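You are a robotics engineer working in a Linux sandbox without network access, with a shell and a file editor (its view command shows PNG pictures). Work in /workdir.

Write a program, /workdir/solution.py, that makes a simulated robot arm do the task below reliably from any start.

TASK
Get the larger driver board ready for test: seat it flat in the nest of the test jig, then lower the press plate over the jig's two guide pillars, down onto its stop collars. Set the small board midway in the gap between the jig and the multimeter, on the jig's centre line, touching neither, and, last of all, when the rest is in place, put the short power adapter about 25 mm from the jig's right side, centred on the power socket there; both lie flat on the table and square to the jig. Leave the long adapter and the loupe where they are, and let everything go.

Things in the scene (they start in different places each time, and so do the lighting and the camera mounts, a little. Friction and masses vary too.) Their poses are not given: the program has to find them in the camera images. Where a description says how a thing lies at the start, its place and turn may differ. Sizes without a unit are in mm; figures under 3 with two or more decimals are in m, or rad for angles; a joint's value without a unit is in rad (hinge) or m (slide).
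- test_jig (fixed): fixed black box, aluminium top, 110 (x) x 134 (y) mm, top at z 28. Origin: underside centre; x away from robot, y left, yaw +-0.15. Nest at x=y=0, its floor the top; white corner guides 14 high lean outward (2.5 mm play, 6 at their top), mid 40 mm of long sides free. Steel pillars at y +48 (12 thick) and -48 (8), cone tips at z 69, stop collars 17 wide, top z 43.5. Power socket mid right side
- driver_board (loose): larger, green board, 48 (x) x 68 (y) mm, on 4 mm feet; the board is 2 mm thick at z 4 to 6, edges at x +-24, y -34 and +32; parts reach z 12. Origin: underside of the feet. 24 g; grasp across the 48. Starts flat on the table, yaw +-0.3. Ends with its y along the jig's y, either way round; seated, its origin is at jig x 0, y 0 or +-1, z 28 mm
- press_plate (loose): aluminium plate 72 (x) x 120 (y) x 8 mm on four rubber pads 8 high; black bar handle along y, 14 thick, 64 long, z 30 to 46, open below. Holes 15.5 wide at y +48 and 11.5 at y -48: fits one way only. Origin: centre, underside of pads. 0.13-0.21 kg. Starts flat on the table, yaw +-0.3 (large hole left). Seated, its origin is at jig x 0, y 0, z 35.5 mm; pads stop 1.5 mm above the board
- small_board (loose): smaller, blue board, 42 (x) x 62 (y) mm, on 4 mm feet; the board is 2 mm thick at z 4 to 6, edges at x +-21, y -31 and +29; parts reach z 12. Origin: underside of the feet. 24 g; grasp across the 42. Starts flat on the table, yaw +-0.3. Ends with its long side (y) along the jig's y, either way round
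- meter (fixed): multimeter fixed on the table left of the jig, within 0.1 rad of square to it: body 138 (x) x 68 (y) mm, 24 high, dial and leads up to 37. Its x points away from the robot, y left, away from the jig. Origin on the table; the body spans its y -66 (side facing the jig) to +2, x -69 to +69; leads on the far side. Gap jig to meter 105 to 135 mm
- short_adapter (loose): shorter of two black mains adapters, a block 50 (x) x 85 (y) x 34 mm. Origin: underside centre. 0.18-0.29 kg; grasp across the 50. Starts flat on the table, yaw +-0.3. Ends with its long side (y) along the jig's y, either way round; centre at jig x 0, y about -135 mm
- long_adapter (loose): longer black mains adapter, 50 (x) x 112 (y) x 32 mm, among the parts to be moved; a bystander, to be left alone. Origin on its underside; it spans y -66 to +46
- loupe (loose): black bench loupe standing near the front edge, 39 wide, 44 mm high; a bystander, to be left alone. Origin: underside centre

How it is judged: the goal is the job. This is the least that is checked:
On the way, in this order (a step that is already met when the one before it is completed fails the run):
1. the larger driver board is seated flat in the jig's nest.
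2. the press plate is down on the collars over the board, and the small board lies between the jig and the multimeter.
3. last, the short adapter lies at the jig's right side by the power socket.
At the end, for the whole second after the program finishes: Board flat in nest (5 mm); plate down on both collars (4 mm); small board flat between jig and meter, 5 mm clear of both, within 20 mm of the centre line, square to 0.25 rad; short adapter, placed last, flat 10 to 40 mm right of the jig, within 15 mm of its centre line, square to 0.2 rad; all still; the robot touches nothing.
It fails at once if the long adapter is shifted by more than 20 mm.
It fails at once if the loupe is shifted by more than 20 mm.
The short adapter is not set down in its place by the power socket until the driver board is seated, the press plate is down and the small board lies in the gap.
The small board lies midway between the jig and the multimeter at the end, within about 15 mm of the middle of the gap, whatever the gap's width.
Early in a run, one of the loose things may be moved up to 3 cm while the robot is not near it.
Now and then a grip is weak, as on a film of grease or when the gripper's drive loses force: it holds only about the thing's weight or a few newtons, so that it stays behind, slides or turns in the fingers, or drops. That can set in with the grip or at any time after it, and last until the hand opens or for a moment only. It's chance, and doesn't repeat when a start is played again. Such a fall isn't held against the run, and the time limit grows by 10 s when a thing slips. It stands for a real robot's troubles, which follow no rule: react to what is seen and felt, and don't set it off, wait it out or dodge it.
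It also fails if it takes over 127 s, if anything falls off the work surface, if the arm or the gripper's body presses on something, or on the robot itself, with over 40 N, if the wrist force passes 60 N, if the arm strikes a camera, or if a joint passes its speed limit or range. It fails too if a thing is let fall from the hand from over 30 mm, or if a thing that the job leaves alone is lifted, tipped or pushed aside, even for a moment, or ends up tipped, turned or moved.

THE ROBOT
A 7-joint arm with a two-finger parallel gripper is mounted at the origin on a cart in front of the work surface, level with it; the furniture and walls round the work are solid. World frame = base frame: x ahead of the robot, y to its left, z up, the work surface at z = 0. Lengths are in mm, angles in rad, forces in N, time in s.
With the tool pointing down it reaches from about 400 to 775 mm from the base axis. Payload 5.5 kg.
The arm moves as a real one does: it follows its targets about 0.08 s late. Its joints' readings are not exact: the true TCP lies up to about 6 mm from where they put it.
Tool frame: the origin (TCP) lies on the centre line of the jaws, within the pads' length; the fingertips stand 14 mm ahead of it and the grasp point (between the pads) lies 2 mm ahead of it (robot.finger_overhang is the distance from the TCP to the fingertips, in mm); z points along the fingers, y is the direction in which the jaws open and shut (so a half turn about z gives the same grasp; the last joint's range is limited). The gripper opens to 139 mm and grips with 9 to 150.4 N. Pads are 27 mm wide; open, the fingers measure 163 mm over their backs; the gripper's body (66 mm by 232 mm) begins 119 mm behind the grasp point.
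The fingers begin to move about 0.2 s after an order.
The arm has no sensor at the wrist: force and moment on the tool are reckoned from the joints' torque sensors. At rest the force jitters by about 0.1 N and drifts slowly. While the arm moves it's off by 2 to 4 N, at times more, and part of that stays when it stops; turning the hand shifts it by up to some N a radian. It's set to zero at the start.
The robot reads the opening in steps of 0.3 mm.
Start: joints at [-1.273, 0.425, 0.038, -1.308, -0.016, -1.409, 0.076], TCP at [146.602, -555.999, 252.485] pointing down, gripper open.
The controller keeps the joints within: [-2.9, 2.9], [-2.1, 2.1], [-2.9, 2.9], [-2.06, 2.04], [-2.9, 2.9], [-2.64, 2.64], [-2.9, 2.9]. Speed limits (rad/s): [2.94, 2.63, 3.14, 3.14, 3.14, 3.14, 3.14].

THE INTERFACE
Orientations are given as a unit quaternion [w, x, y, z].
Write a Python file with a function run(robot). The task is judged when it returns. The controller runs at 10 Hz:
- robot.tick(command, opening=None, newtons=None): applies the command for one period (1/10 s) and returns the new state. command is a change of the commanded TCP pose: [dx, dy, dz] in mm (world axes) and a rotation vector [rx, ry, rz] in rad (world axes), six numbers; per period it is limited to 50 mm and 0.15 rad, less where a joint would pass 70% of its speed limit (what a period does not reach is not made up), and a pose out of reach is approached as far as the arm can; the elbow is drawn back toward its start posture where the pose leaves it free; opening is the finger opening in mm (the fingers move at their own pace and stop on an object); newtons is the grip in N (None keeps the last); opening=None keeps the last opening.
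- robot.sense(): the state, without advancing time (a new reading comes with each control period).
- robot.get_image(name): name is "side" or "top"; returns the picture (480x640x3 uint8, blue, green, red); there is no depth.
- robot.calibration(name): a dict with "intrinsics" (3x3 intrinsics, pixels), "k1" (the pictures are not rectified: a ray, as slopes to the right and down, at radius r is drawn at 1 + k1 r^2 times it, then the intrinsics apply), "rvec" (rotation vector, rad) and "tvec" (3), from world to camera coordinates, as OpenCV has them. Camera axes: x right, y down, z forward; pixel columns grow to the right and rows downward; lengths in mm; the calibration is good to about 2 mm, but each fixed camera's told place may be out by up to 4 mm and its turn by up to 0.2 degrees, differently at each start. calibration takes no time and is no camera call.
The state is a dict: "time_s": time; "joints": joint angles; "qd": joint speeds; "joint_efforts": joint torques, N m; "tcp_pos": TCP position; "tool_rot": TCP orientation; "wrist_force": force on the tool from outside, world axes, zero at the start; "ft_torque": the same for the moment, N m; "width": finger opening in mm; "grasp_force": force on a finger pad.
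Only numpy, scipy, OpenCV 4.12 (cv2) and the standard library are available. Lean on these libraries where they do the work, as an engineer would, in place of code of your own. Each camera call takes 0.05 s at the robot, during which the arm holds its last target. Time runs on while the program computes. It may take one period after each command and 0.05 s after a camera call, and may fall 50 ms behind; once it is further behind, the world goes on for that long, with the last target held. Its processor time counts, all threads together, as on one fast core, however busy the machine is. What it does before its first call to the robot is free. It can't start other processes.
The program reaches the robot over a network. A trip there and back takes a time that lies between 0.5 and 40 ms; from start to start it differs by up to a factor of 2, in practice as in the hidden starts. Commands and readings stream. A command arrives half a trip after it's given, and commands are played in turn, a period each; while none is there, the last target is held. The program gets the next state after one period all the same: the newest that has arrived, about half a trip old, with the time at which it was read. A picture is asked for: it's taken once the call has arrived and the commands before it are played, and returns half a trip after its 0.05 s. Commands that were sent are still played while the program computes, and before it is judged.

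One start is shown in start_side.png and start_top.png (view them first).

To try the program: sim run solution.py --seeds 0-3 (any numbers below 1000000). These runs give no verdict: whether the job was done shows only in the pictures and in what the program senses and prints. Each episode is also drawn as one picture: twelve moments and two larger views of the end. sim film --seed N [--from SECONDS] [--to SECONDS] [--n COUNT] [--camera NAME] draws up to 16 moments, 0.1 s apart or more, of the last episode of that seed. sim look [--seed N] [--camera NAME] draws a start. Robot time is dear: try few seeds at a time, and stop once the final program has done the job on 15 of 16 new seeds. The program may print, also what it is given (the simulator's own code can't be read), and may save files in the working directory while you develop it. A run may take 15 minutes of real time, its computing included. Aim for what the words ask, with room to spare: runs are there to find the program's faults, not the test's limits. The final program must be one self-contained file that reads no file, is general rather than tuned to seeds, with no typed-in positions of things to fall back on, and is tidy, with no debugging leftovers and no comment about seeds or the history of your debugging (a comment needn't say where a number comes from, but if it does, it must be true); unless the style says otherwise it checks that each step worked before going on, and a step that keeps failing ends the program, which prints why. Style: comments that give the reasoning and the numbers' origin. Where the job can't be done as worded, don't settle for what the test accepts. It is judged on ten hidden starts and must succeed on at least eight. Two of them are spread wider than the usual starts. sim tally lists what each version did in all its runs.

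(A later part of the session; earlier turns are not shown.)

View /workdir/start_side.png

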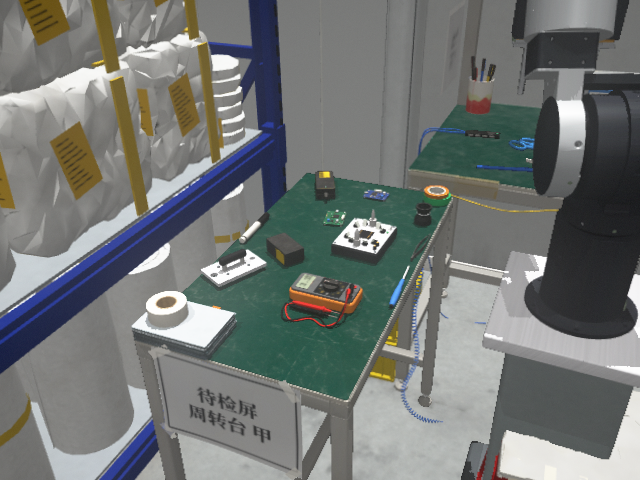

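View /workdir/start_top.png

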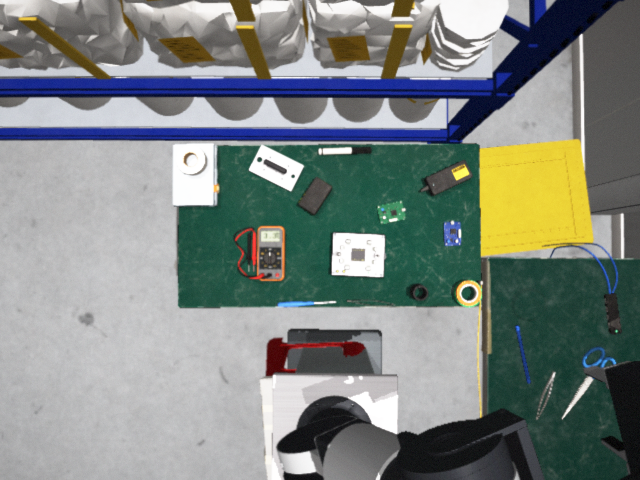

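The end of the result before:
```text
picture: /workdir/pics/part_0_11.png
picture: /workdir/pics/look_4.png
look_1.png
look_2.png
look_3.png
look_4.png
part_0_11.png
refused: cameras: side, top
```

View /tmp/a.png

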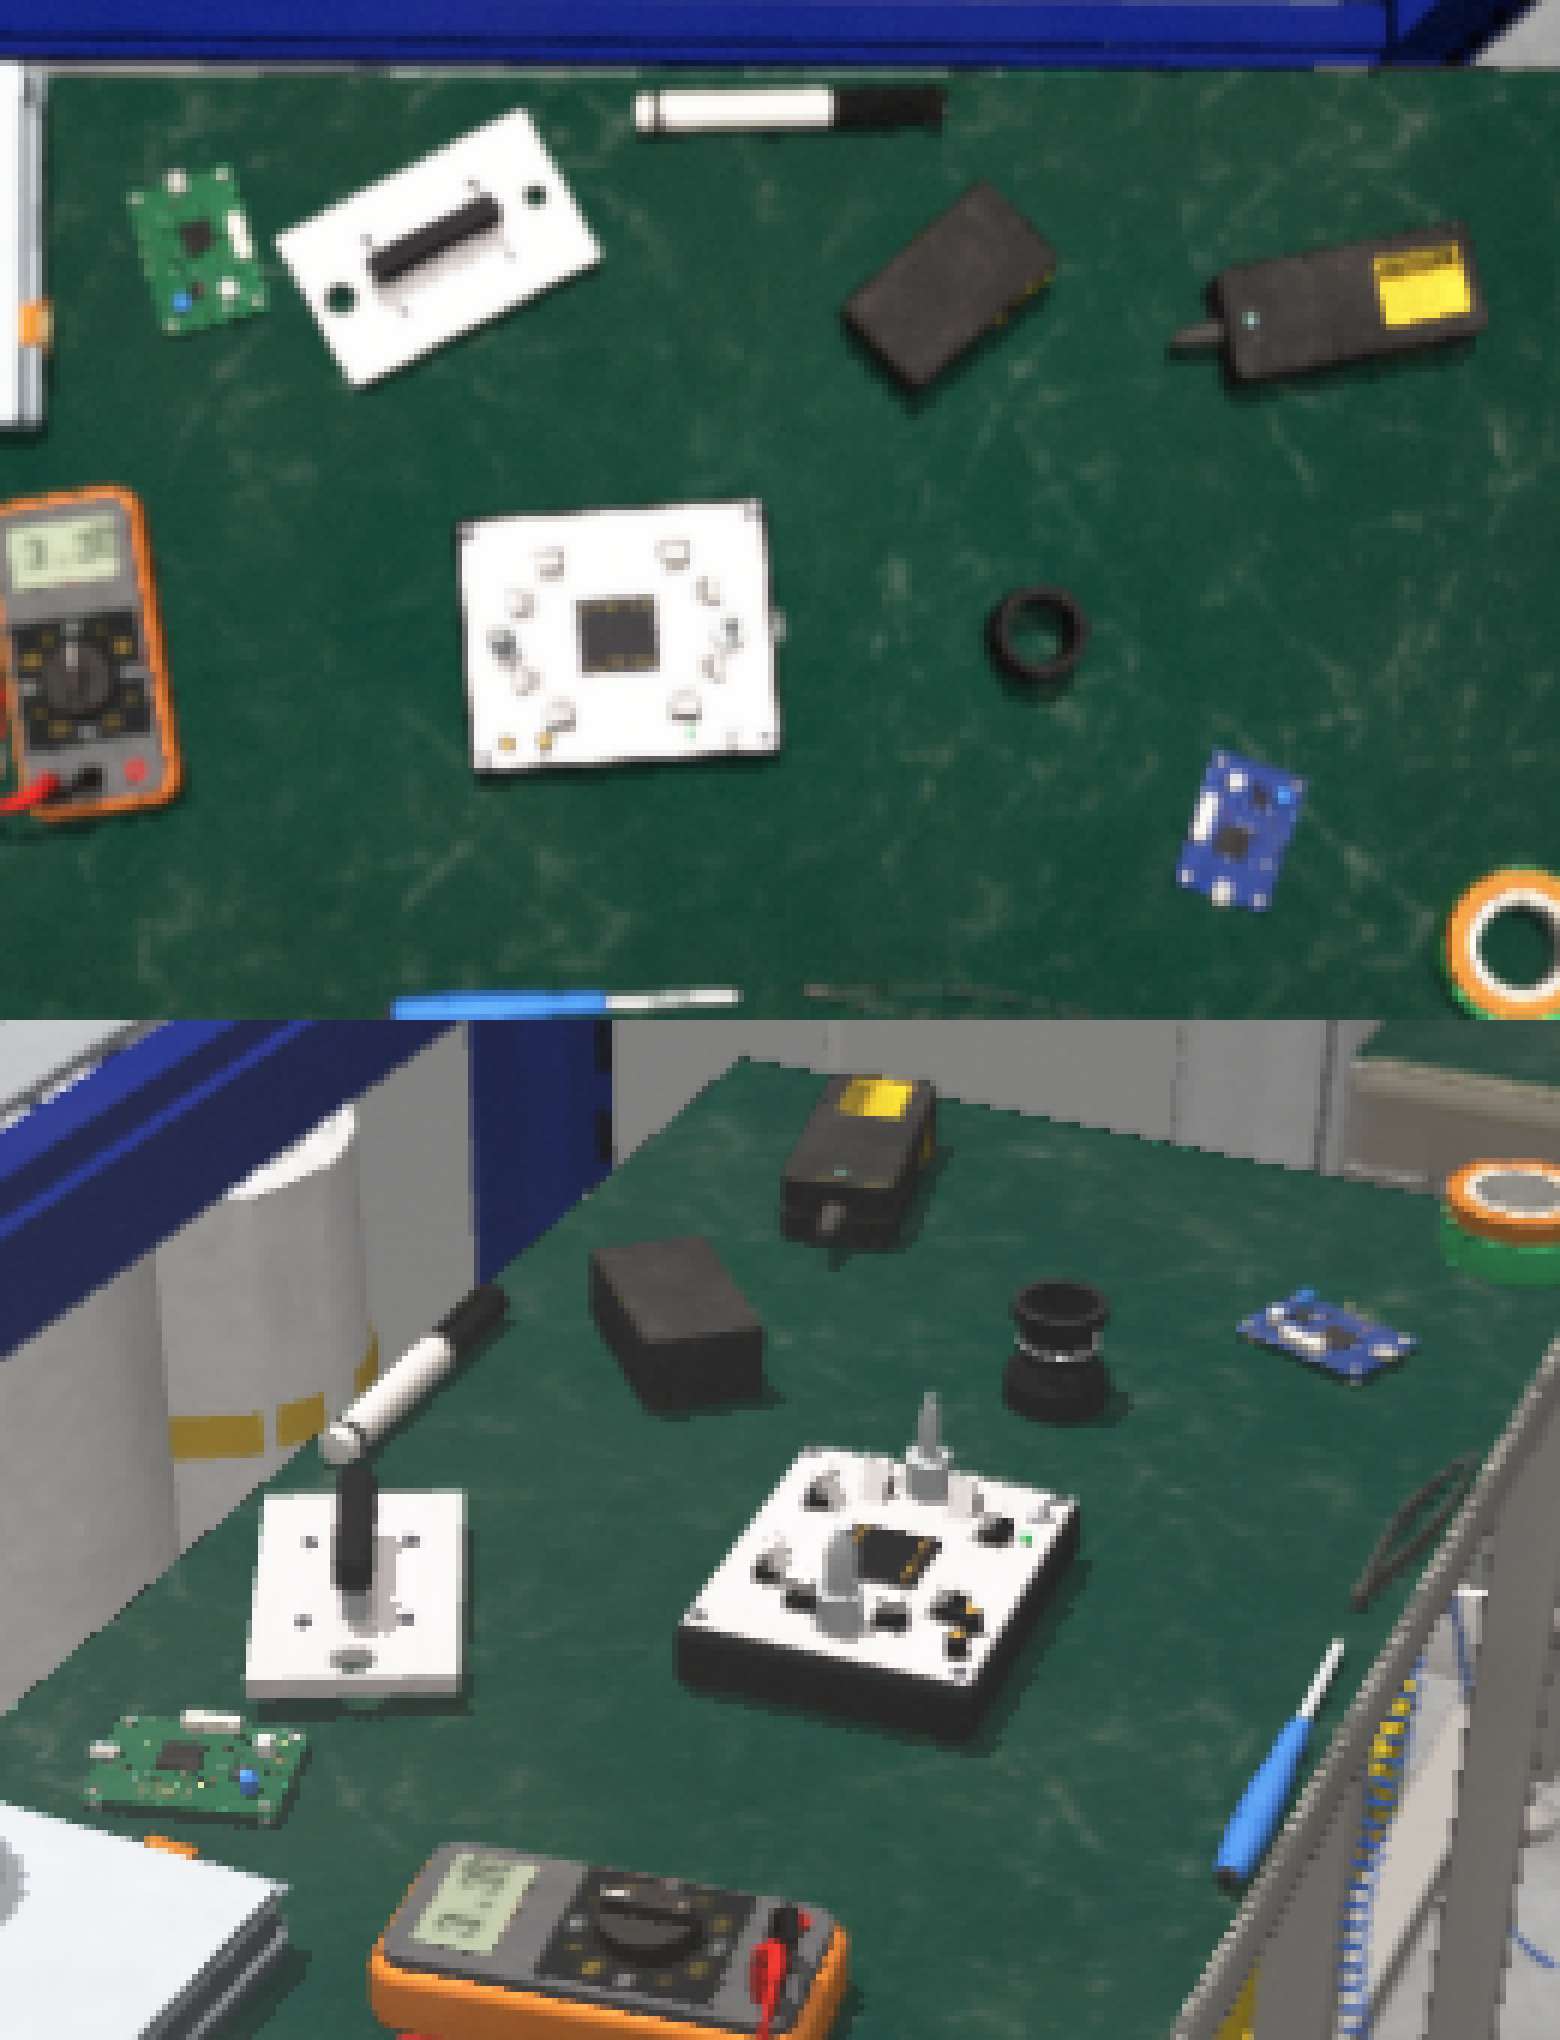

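```bash
cd /workdir; cat > dev/vis.py <<'E'
import math
import cv2
import numpy as np
from scipy.spatial.transform import Rotation

cv2.setNumThreads(1)

MAT, WHITE, BLACK, DARK, STEEL = (58, 72, 30), (250, 250, 250), (32, 32, 32), (58, 58, 60), (150, 150, 150)

def box(x0, x1, y0, y1, z0, z1, top, side=None):
    return prism([(x0, y0), (x1, y0), (x1, y1), (x0, y1)], z0, z1, top, side)

def disc(x, y, r, z0, z1, top, side=None):
    a = np.arange(12) * math.pi / 6
    return prism(np.c_[x + 1.02 * r * np.cos(a), y + 1.02 * r * np.sin(a)], z0, z1, top, side)

def prism(outline, z0, z1, top, side):
    corners = np.array([(x, y, z) for z in (z1, z0) for x, y in outline], float)
    return corners, top, side or tuple(0.7 * c for c in top)

def board(w, l, colour):
    return [box(-w, w, -l, l - 2, 4, 6, colour),
            box(-7, 7, -2, 12, 6, 7.5, DARK),
            box(w - 9, w - 3, -10, 12, 6, 11, WHITE),
            box(-4, 4, l - 8, l, 6, 9, (210, 210, 210)),
            disc(-.45 * w, -.6 * l, 3.5, 6, 12, (230, 130, 50)),
            disc(.4 * w, -.6 * l, 3.5, 6, 12, WHITE)]

MODELS = {
    'jig': [box(-55, 55, -67, 67, 0, 28, WHITE, BLACK), box(-16, 16, -17, 17, 28, 28, DARK)],
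    'plate': [box(-36, 36, -60, 60, 8, 16, WHITE), disc(0, 48, 7.75, 16, 16, MAT), disc(0, -48, 5.75, 16, 16, MAT),
              box(-7, 7, -32, 32, 32, 44, BLACK)],
    'driver': board(24, 34, (70, 120, 45)),
    'small': board(21, 31, (150, 65, 45)),
    'short': [box(-25, 25, -42.5, 42.5, 0, 34, DARK, BLACK)],
    'long': [box(-4, 4, 46, 66, 12, 20, DARK), box(-25, 25, -66, 46, 0, 32, DARK, BLACK), box(-15, 15, -60, -22, 32, 32, (50, 220, 250))],
    'loupe': [disc(0, 0, 19.5, 0, 44, BLACK), disc(0, 0, 11, 44, 44, MAT)],
    'meter': [box(-69, 69, -66, 2, 0, 24, (60, 130, 230)), box(-64, 64, -61, -3, 24, 24, (125, 125, 125)),
              box(28, 56, -55, -9, 24, 24, (175, 210, 200)), box(-38, 14, -59, -5, 24, 24, DARK)],
}
TOPZ = dict(jig=28, plate=16, driver=6, small=6, short=34, long=32, loupe=44, meter=24)

def place(points, pose):
    x, y, z, yaw, roll, pitch = pose
    turn = cv2.Rodrigues(np.array([0., 0., yaw]))[0] @ cv2.Rodrigues(np.array([roll, pitch, 0.]))[0]
    return points @ turn.T + (x, y, z)

class Camera:
    def __init__(self, cal):
        self.turn = cv2.Rodrigues(np.asarray(cal['rvec'], float))[0]
        self.centre = -self.turn.T @ np.asarray(cal['tvec'], float)
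        k = np.asarray(cal['intrinsics'], float)
        self.focal, self.axis, self.k1 = np.diag(k)[:2], k[:2, 2], cal['k1']

    def project(self, points):
        p = (points - self.centre) @ self.turn.T
        s = p[..., :2] / p[..., 2:]
        return s * (1 + self.k1 * (s * s).sum(-1, keepdims=True)) * self.focal + self.axis

def paint(canvas, parts, to_pixels):
    pts = np.round(to_pixels(np.vstack([p[0] for p in parts])) * 16).astype(np.int32)
    i = 0
    for corners, top, side in parts:
        p = pts[i:i + len(corners)]
        i += len(corners)
        cv2.fillConvexPoly(canvas, cv2.convexHull(p), side, cv2.LINE_8, 4)
        cv2.fillConvexPoly(canvas, p[:len(p) // 2], top, cv2.LINE_8, 4)

def features(img):
    f = np.log(img.astype(np.float32) + 20)
    return cv2.transform(f, np.array([[.2, .2, .2], [0, 1, -1], [1, -1, 0]], np.float32))

CELL = 3.
X0, X1, Y0, Y1 = 290, 810, -440, 480
def templates(name):
    parts = MODELS[name]
    r = np.linalg.norm(np.vstack([p[0] for p in parts])[:, :2], axis=1).max()
    out = []
    for yaw in np.arange(0, 2 * math.pi, math.pi / 18):
        pose = (0, 0, 0, yaw, 0, 0)
        n = int(r / CELL) + 3
        canvas = np.full(((2 * n + 1) * 3,) * 2 + (3,), MAT, np.uint8)
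        paint(canvas, parts, lambda p: place(p, pose)[:, 1::-1] * 3 / CELL + 3 * n + 1)
        t = cv2.GaussianBlur(features(cv2.resize(canvas, (2 * n + 1,) * 2, interpolation=cv2.INTER_AREA)), (0, 0), .8)
        mask = cv2.resize((canvas != MAT).any(2).astype(np.float32), (2 * n + 1,) * 2, interpolation=cv2.INTER_AREA) > .3
        mask = cv2.dilate(mask.astype(np.uint8), cv2.getStructuringElement(cv2.MORPH_ELLIPSE, (5, 5)))
        out.append((yaw, t, mask))
    return out

def search(cam, img, name):
    g = np.stack(np.meshgrid(np.arange(X0, X1, CELL), np.arange(Y0, Y1, CELL), [TOPZ[name]], indexing='ij'), -1)[:, :, 0]
    uv = cam.project(g).astype(np.float32)
    f = cv2.GaussianBlur(features(cv2.remap(img, uv, None, cv2.INTER_LINEAR)), (0, 0), .6)
    best = (1e9,)
    for yaw, t, mask in templates(name):
        s = cv2.matchTemplate(f, t, cv2.TM_SQDIFF, mask=mask) / mask.sum()
        v, _, (j, i), _ = cv2.minMaxLoc(s)
        n = len(t) // 2
        if v < best[0]:
            best = (v, np.array([*g[i + n, j + n, :2], 0, yaw, 0, 0]))
    return best

SS = 4
def render(cam, parts, pose, roi):
    u0, v0, u1, v1 = roi
    canvas = np.empty(((v1 - v0) * SS, (u1 - u0) * SS, 3), np.uint8); canvas[:] = MAT
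    paint(canvas, parts, lambda p: (cam.project(place(p, pose)) - (u0, v0) + .5) * SS - .5)
    return cv2.GaussianBlur(cv2.resize(canvas, (u1 - u0, v1 - v0), interpolation=cv2.INTER_AREA).astype(np.float32), (0, 0), 1.0)

def refine(cam, img, name, pose):
    parts = MODELS[name]
    uv = cam.project(place(np.vstack([p[0] for p in parts]), pose))
    u0, v0 = np.floor(uv.min(0) - 4).astype(int); u1, v1 = np.ceil(uv.max(0) + 5).astype(int)
    roi = u0, v0, u1, v1
    seen = cv2.GaussianBlur(img[v0:v1, u0:u1].astype(np.float32), (0, 0), .7)
    pose = pose.copy()
    for it in range(12):
        r = (seen - render(cam, parts, pose, roi))
        w = 1 / np.sqrt(1 + (r * r).sum(2, keepdims=True) / 50 ** 2)
        J = []
        for k, h in ((0, 1), (1, 1), (3, .025)):
            d = np.eye(6)[k] * h
            J.append((w * (render(cam, parts, pose + d, roi) - render(cam, parts, pose - d, roi))).ravel() / (2 * h))
        pose[[0, 1, 3]] += np.linalg.lstsq(np.array(J).T, (r * w).ravel(), rcond=None)[0]
    return pose
E
cat > dev/stack.py <<'E'
import sys; sys.path.insert(0,'dev')
from vis import *
import pickle,time
res={}
tiles=[]
for name in MODELS:
    acc=[]
    for s in range(16):
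        d=pickle.load(open(f'data/s{s}.pkl','rb')); cam=Camera(d['cal']['top']); img=np.mean(d['top'],0).astype(np.float32)
        v,p=search(cam,img,name); q=refine(cam,img,name,p); res[s,name]=q
        print(name,s,round(v,3),q[[0,1,3]].round(2),(q-p)[[0,1,3]].round(2))
        R=80 if name in('jig','plate','long','meter') else 50
        a=np.linspace(-R,R,600)
        X,Y=np.meshgrid(a,-a); P=place(np.stack([X,Y,X*0+TOPZ[name]],-1),q)
        acc.append(cv2.remap(img,cam.project(P).astype(np.float32),None,cv2.INTER_LANCZOS4))
    t=np.clip(np.mean(acc,0),0,255).astype(np.uint8)
    for k in range(-R,R+1,10):
        u=int((k+R)/(2*R)*599); cv2.line(t,(u,0),(u,8),(0,255,255)); cv2.line(t,(0,u),(8,u),(0,255,255))
    tiles.append(t); np.save(f'data/t_{name}.npy',t)
pickle.dump(res,open('data/poses.pkl','wb'))
cv2.imwrite('/tmp/a.png',np.vstack([np.hstack(tiles[:3]),np.hstack(tiles[3:6]),np.hstack(tiles[6:]+[tiles[0]*0])]))
E
time python3 dev/stack.py
```

View /tmp/a.png

```text
jig 0 0.019 [434.63  70.28   2.98] [0.63 0.28 0.01]
jig 1 0.03 [467.86 -53.25   2.97] [ 0.86 -0.25  0.01]
jig 2 0.028 [5.1931e+02 8.1240e+01 1.8000e-01] [ 1.31 -0.76  0.  ]
jig 3 0.019 [4.6406e+02 1.0602e+02 2.0000e-02] [0.06 0.02 0.02]
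jig 4 0.026 [465.38  37.     2.97] [1.38 0.   0.  ]
jig 5 0.03 [ 4.4273e+02 -4.6300e+01 -2.0000e-02] [-0.27  0.7  -0.02]
jig 6 0.026 [ 4.4595e+02  1.1606e+02 -1.0000e-02] [-0.05  1.06 -0.01]
jig 7 0.034 [ 4.498e+02 -3.753e+01 -4.000e-02] [ 0.8   0.47 -0.04]
jig 8 0.03 [431.   -62.72   3.01] [-0.   -0.72  0.05]
jig 9 0.033 [446.75  83.95   2.95] [ 0.75 -1.05 -0.02]
jig 10 0.034 [4.5212e+02 1.3620e+01 5.0000e-02] [0.12 0.62 0.05]
jig 11 0.038 [4.9693e+02 5.4110e+01 4.0000e-02] [-0.07 -0.89  0.04]
jig 12 0.03 [466.49 -14.51   3.02] [-0.51 -0.51  0.05]
jig 13 0.062 [ 4.6873e+02 -1.6100e+00  1.2000e-01] [-1.27  0.39 -0.06]
jig 14 0.037 [ 4.8384e+02  2.4690e+01 -7.0000e-02] [-1.16 -0.31 -0.07]
jig 15 0.027 [448.98  80.74   2.99] [-0.02 -1.26  0.02]
plate 0 0.05 [620.21  54.1    4.28] [ 0.21 -0.9  -0.09]
plate 1 0.034 [ 660.95 -104.26    0.9 ] [-1.05 -0.26  0.03]
plate 2 0.036 [ 6.4872e+02  1.8118e+02 -6.0000e-02] [-1.28  0.18 -0.06]
plate 3 0.08 [688.7  167.7    3.93] [-0.3  -1.3   0.09]
plate 4 0.089 [ 639.32 -308.15    0.78] [ 1.32 -0.15 -0.09]
plate 5 0.032 [582.79 -37.63   4.02] [-1.21  0.37  0.01]
plate 6 0.062 [660.71 207.97   3.45] [-1.29 -0.03 -0.05]
plate 7 0.039 [ 541.39 -214.66    1.63] [-0.61  0.34  0.06]
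plate 8 0.06 [652.71 114.56   3.  ] [-0.29 -0.44  0.03]
plate 9 0.034 [532.59 -73.06   2.68] [-0.41  0.94  0.06]
plate 10 0.036 [ 624.05 -151.59    1.39] [ 1.05  0.41 -0.01]
plate 11 0.037 [6.6520e+02 1.3495e+02 5.1000e-01] [ 0.2  -1.05 -0.02]
plate 12 0.044 [ 439.6  -168.87    4.42] [-0.4   1.13  0.05]
plate 13 0.045 [633.14 200.51   3.  ] [-1.86 -1.49  0.03]
plate 14 0.083 [688.65 119.57   5.4 ] [-0.35 -1.43 -0.01]
plate 15 0.082 [6.7107e+02 1.7836e+02 6.7000e-01] [ 0.07  0.36 -0.03]
driver 0 0.064 [622.9  221.34   1.82] [-0.1   1.34  0.07]
driver 1 0.054 [ 593.16 -194.08    1.19] [ 0.16 -0.08 -0.03]
driver 2 0.049 [ 564.77 -157.15    1.88] [-1.23  0.85 -0.04]
driver 3 0.055 [ 575.69 -170.59    4.49] [ 0.69 -0.59 -0.05]
driver 4 0.049 [ 615.39 -177.38    4.31] [-1.61  1.62 -0.05]
driver 5 0.049 [571.33 112.54   2.76] [-0.67  0.54 -0.03]
driver 6 0.074 [651.69 -15.9    4.65] [-1.31  1.1  -0.06]
driver 7 0.042 [587.41 -85.16   2.82] [0.41 0.84 0.03]
driver 8 0.064 [ 508.16 -306.33    1.04] [-0.84  1.67 -0.  ]
driver 9 0.056 [ 578.91 -161.97    5.4 ] [ 0.91 -0.97 -0.02]
driver 10 0.043 [614.35  99.94   4.21] [ 0.35 -0.06  0.02]
driver 11 0.05 [665.37 240.56   5.  ] [ 0.37 -0.44 -0.06]
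driver 12 0.048 [568.09 -51.24   3.3 ] [-0.91 -1.24 -0.02]
driver 13 0.049 [ 563.1  -176.87    4.05] [ 0.1  -0.87  0.04]
driver 14 0.094 [ 573.22 -170.85    1.8 ] [1.22 2.15 0.06]
driver 15 0.062 [ 619.12 -228.68    3.3 ] [-0.88  1.32 -0.02]
small 0 0.07 [ 657.92 -231.26    1.65] [1.92 1.74 0.08]
small 1 0.057 [682.6  142.97   2.39] [-0.4   0.97 -0.05]
small 2 0.06 [514.98 -59.15   2.2 ] [-0.02 -0.15 -0.07]
small 3 0.054 [623.15 106.5    1.45] [0.15 0.5  0.05]
small 4 0.057 [539.09 132.42   0.96] [ 0.09 -0.58 -0.08]
small 5 0.062 [ 395.71 -208.08    5.23] [ 0.71 -2.08 -0.  ]
small 6 0.068 [ 459.24 -285.42    5.65] [ 1.24 -1.42  0.06]
small 7 0.047 [ 583.7  -321.59    1.65] [-0.3   1.41  0.08]
small 8 0.092 [ 5.5437e+02 -5.4000e-01  1.8100e+00] [0.37 1.46 0.06]
small 9 0.051 [630.75  81.8    4.66] [-1.25 -0.2  -0.06]
small 10 0.056 [570.64 -56.3    2.81] [-1.36 -0.3   0.01]
small 11 0.044 [ 416.9  -213.91    1.25] [0.9  1.09 0.03]
small 12 0.065 [625.01 194.74   1.39] [ 2.01  1.74 -0.  ]
small 13 0.062 [ 5.9523e+02 -1.5180e+01  5.9000e-01] [-0.77 -1.18  0.06]
small 14 0.106 [664.38 219.73   5.47] [-0.62 -0.27  0.06]
small 15 0.103 [560.24  18.33   1.55] [ 0.24 -0.67 -0.02]
short 0 0.008 [578.78 -45.27   0.68] [ 0.78 -1.27 -0.02]
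short 1 0.02 [610.74  61.06   1.73] [ 2.74  0.06 -0.02]
short 2 0.022 [ 592.86 -283.85    0.88] [-0.14 -2.85  0.01]
short 3 0.008 [548.82 -11.76   2.53] [ 0.82 -0.76 -0.09]
short 4 0.014 [ 477.25 -274.84    2.62] [ 1.25 -2.84  0.  ]
short 5 0.02 [ 655.56 -168.23    1.15] [ 2.56 -1.23 -0.08]
short 6 0.011 [ 567.72 -214.19    0.98] [ 1.72 -2.19 -0.06]
short 7 0.015 [6.7217e+02 1.7180e+02 1.3000e-01] [ 1.17 -0.2  -0.05]
short 8 0.017 [ 6.0731e+02 -2.6606e+02  5.4000e-01] [ 2.31 -3.06  0.02]
short 9 0.016 [ 384.05 -186.87    2.31] [ 1.05 -1.87  0.04]
short 10 0.023 [ 4.8533e+02 -2.7900e+02  4.7000e-01] [ 0.33 -1.   -0.05]
short 11 0.016 [648.02 -86.66   0.71] [ 1.02 -0.66  0.01]
short 12 0.018 [ 6.1140e+02 -2.5882e+02  5.7000e-01] [ 0.4  -1.82  0.05]
short 13 0.043 [ 603.17 -275.29    2.36] [ 1.17 -3.29 -0.09]
short 14 0.035 [ 605.87 -294.24    2.94] [ 0.87 -4.24 -0.03]
short 15 0.021 [ 454.64 -192.27    2.21] [-0.36 -1.27 -0.06]
long 0 0.036 [ 4.8427e+02 -2.7142e+02  2.9000e-01] [ 2.27  0.58 -0.06]
long 1 0.031 [ 5.0071e+02 -2.7302e+02 -5.0000e-02] [ 0.71 -1.02 -0.05]
long 2 0.034 [ 6.3931e+02  4.0940e+01 -5.0000e-02] [ 1.31  0.94 -0.05]
long 3 0.031 [ 6.5496e+02 -2.8087e+02  1.4000e-01] [ 1.96  0.13 -0.03]
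long 4 0.039 [6.8572e+02 2.2891e+02 1.0000e-02] [-0.28 -0.09  0.01]
long 5 0.046 [ 6.2489e+02 -2.7651e+02  4.2000e-01] [-1.11 -1.51  0.07]
long 6 0.059 [5.9444e+02 1.1614e+02 3.5000e-01] [1.44 1.14 0.  ]
long 7 0.033 [6.0455e+02 5.7480e+01 4.1000e-01] [-0.45 -0.52  0.06]
long 8 0.043 [ 629.83 -110.04    6.17] [-2.17 -0.04  0.06]
long 9 0.044 [6.4787e+02 2.2154e+02 1.7000e-01] [ 0.87  1.54 -0.  ]
long 10 0.047 [ 5.9611e+02 -2.8394e+02  9.0000e-02] [ 3.11  0.06 -0.08]
long 11 0.041 [ 6.4070e+02 -2.4849e+02  2.1000e-01] [-0.3  -0.49  0.04]
long 12 0.032 [6.3362e+02 3.4390e+01 2.6000e-01] [ 1.62  0.39 -0.09]
long 13 0.042 [ 5.0196e+02 -2.6201e+02 -6.0000e-02] [ 1.96  0.99 -0.06]
long 14 0.04 [ 4.7822e+02 -2.4268e+02  5.0000e-02] [-0.78 -0.68  0.05]
long 15 0.043 [ 5.8937e+02 -8.5440e+01  3.6000e-01] [-0.63  0.56  0.01]
loupe 0 0.04 [ 387.81 -224.75    0.47] [-1.19 -3.75  0.47]
loupe 1 0.051 [ 4.2554e+02 -4.1948e+02  1.6000e-01] [ 3.54 -6.48  0.16]
loupe 2 0.049 [ 393.32 -211.72    0.69] [-1.68  0.28  0.69]
loupe 3 0.033 [ 3.8779e+02 -2.2211e+02 -1.2000e-01] [-1.21 -1.11 -0.12]
loupe 4 0.038 [ 387.14 -228.8     1.1 ] [-1.86 -1.8   0.75]
loupe 5 0.049 [ 384.29 -411.4     0.66] [ 1.29 -1.4   0.66]
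loupe 6 0.061 [ 319.88 -420.8     1.58] [-0.12 -7.8   1.4 ]
loupe 7 0.048 [ 3.1921e+02 -4.2008e+02  2.6000e-01] [ 2.21 -7.08  0.26]
loupe 8 0.054 [ 422.82 -418.5     1.36] [ 3.82 -5.5   1.36]
loupe 9 0.053 [ 4.1548e+02 -4.1801e+02  2.2000e-01] [ 2.48 -5.01  0.22]
loupe 10 0.048 [ 381.02 -228.61   -0.78] [ 1.02 -1.61 -0.78]
loupe 11 0.024 [ 4.9500e+02 -1.2301e+02  4.0000e-01] [-2.   -1.01  0.05]
loupe 12 0.044 [ 371.51 -230.97   -0.49] [ 0.51 -0.97 -0.84]
loupe 13 0.05 [ 419.91 -416.5     1.6 ] [ 3.91 -6.5   1.6 ]
loupe 14 0.057 [ 403.24 -238.03    0.67] [-0.76 -2.03  0.33]
loupe 15 0.066 [ 3.1861e+02 -4.1648e+02 -6.0000e-02] [ 1.61 -3.48 -0.24]
meter 0 0.126 [483.57 331.38   6.19] [-1.43  6.38  0.08]
meter 1 0.138 [502.85 205.49   6.08] [ 2.85  3.49 -0.03]
meter 2 0.141 [4.7986e+02 3.3229e+02 1.2000e-01] [ 0.86  7.29 -0.06]
meter 3 0.144 [ 4.4497e+02  3.6203e+02 -4.0000e-02] [ 1.97  7.03 -0.04]
meter 4 0.122 [501.27 287.72   6.09] [ 1.27  4.72 -0.02]
meter 5 0.114 [446.11 207.71   6.13] [0.11 2.71 0.02]
meter 6 0.123 [470.38 375.05   6.22] [-2.62  8.05  0.11]
meter 7 0.124 [ 4.6511e+02  2.2554e+02 -2.0000e-02] [ 1.11  5.54 -0.02]
meter 8 0.113 [ 4.5809e+02  1.8411e+02 -3.0000e-02] [ 0.09  3.11 -0.03]
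meter 9 0.148 [473.96 348.19   6.08] [ 3.96  8.19 -0.03]
meter 10 0.14 [4.4141e+02 2.6796e+02 6.0000e-02] [-1.59  5.96  0.06]
meter 11 0.124 [4.8224e+02 3.1853e+02 1.7000e-01] [ 0.24  5.53 -0.01]
meter 12 0.109 [486.84 235.75   6.11] [1.84 3.75 0.  ]
meter 13 0.122 [4.4591e+02 2.5480e+02 1.6000e-01] [-0.09  4.8  -0.02]
meter 14 0.104 [490.41 290.23   6.11] [-0.59  4.23  0.01]
meter 15 0.112 [485.25 327.79   6.12] [0.25 5.79 0.01]

real	1m7.396s
user	1m7.039s
sys	0m0.800s
```

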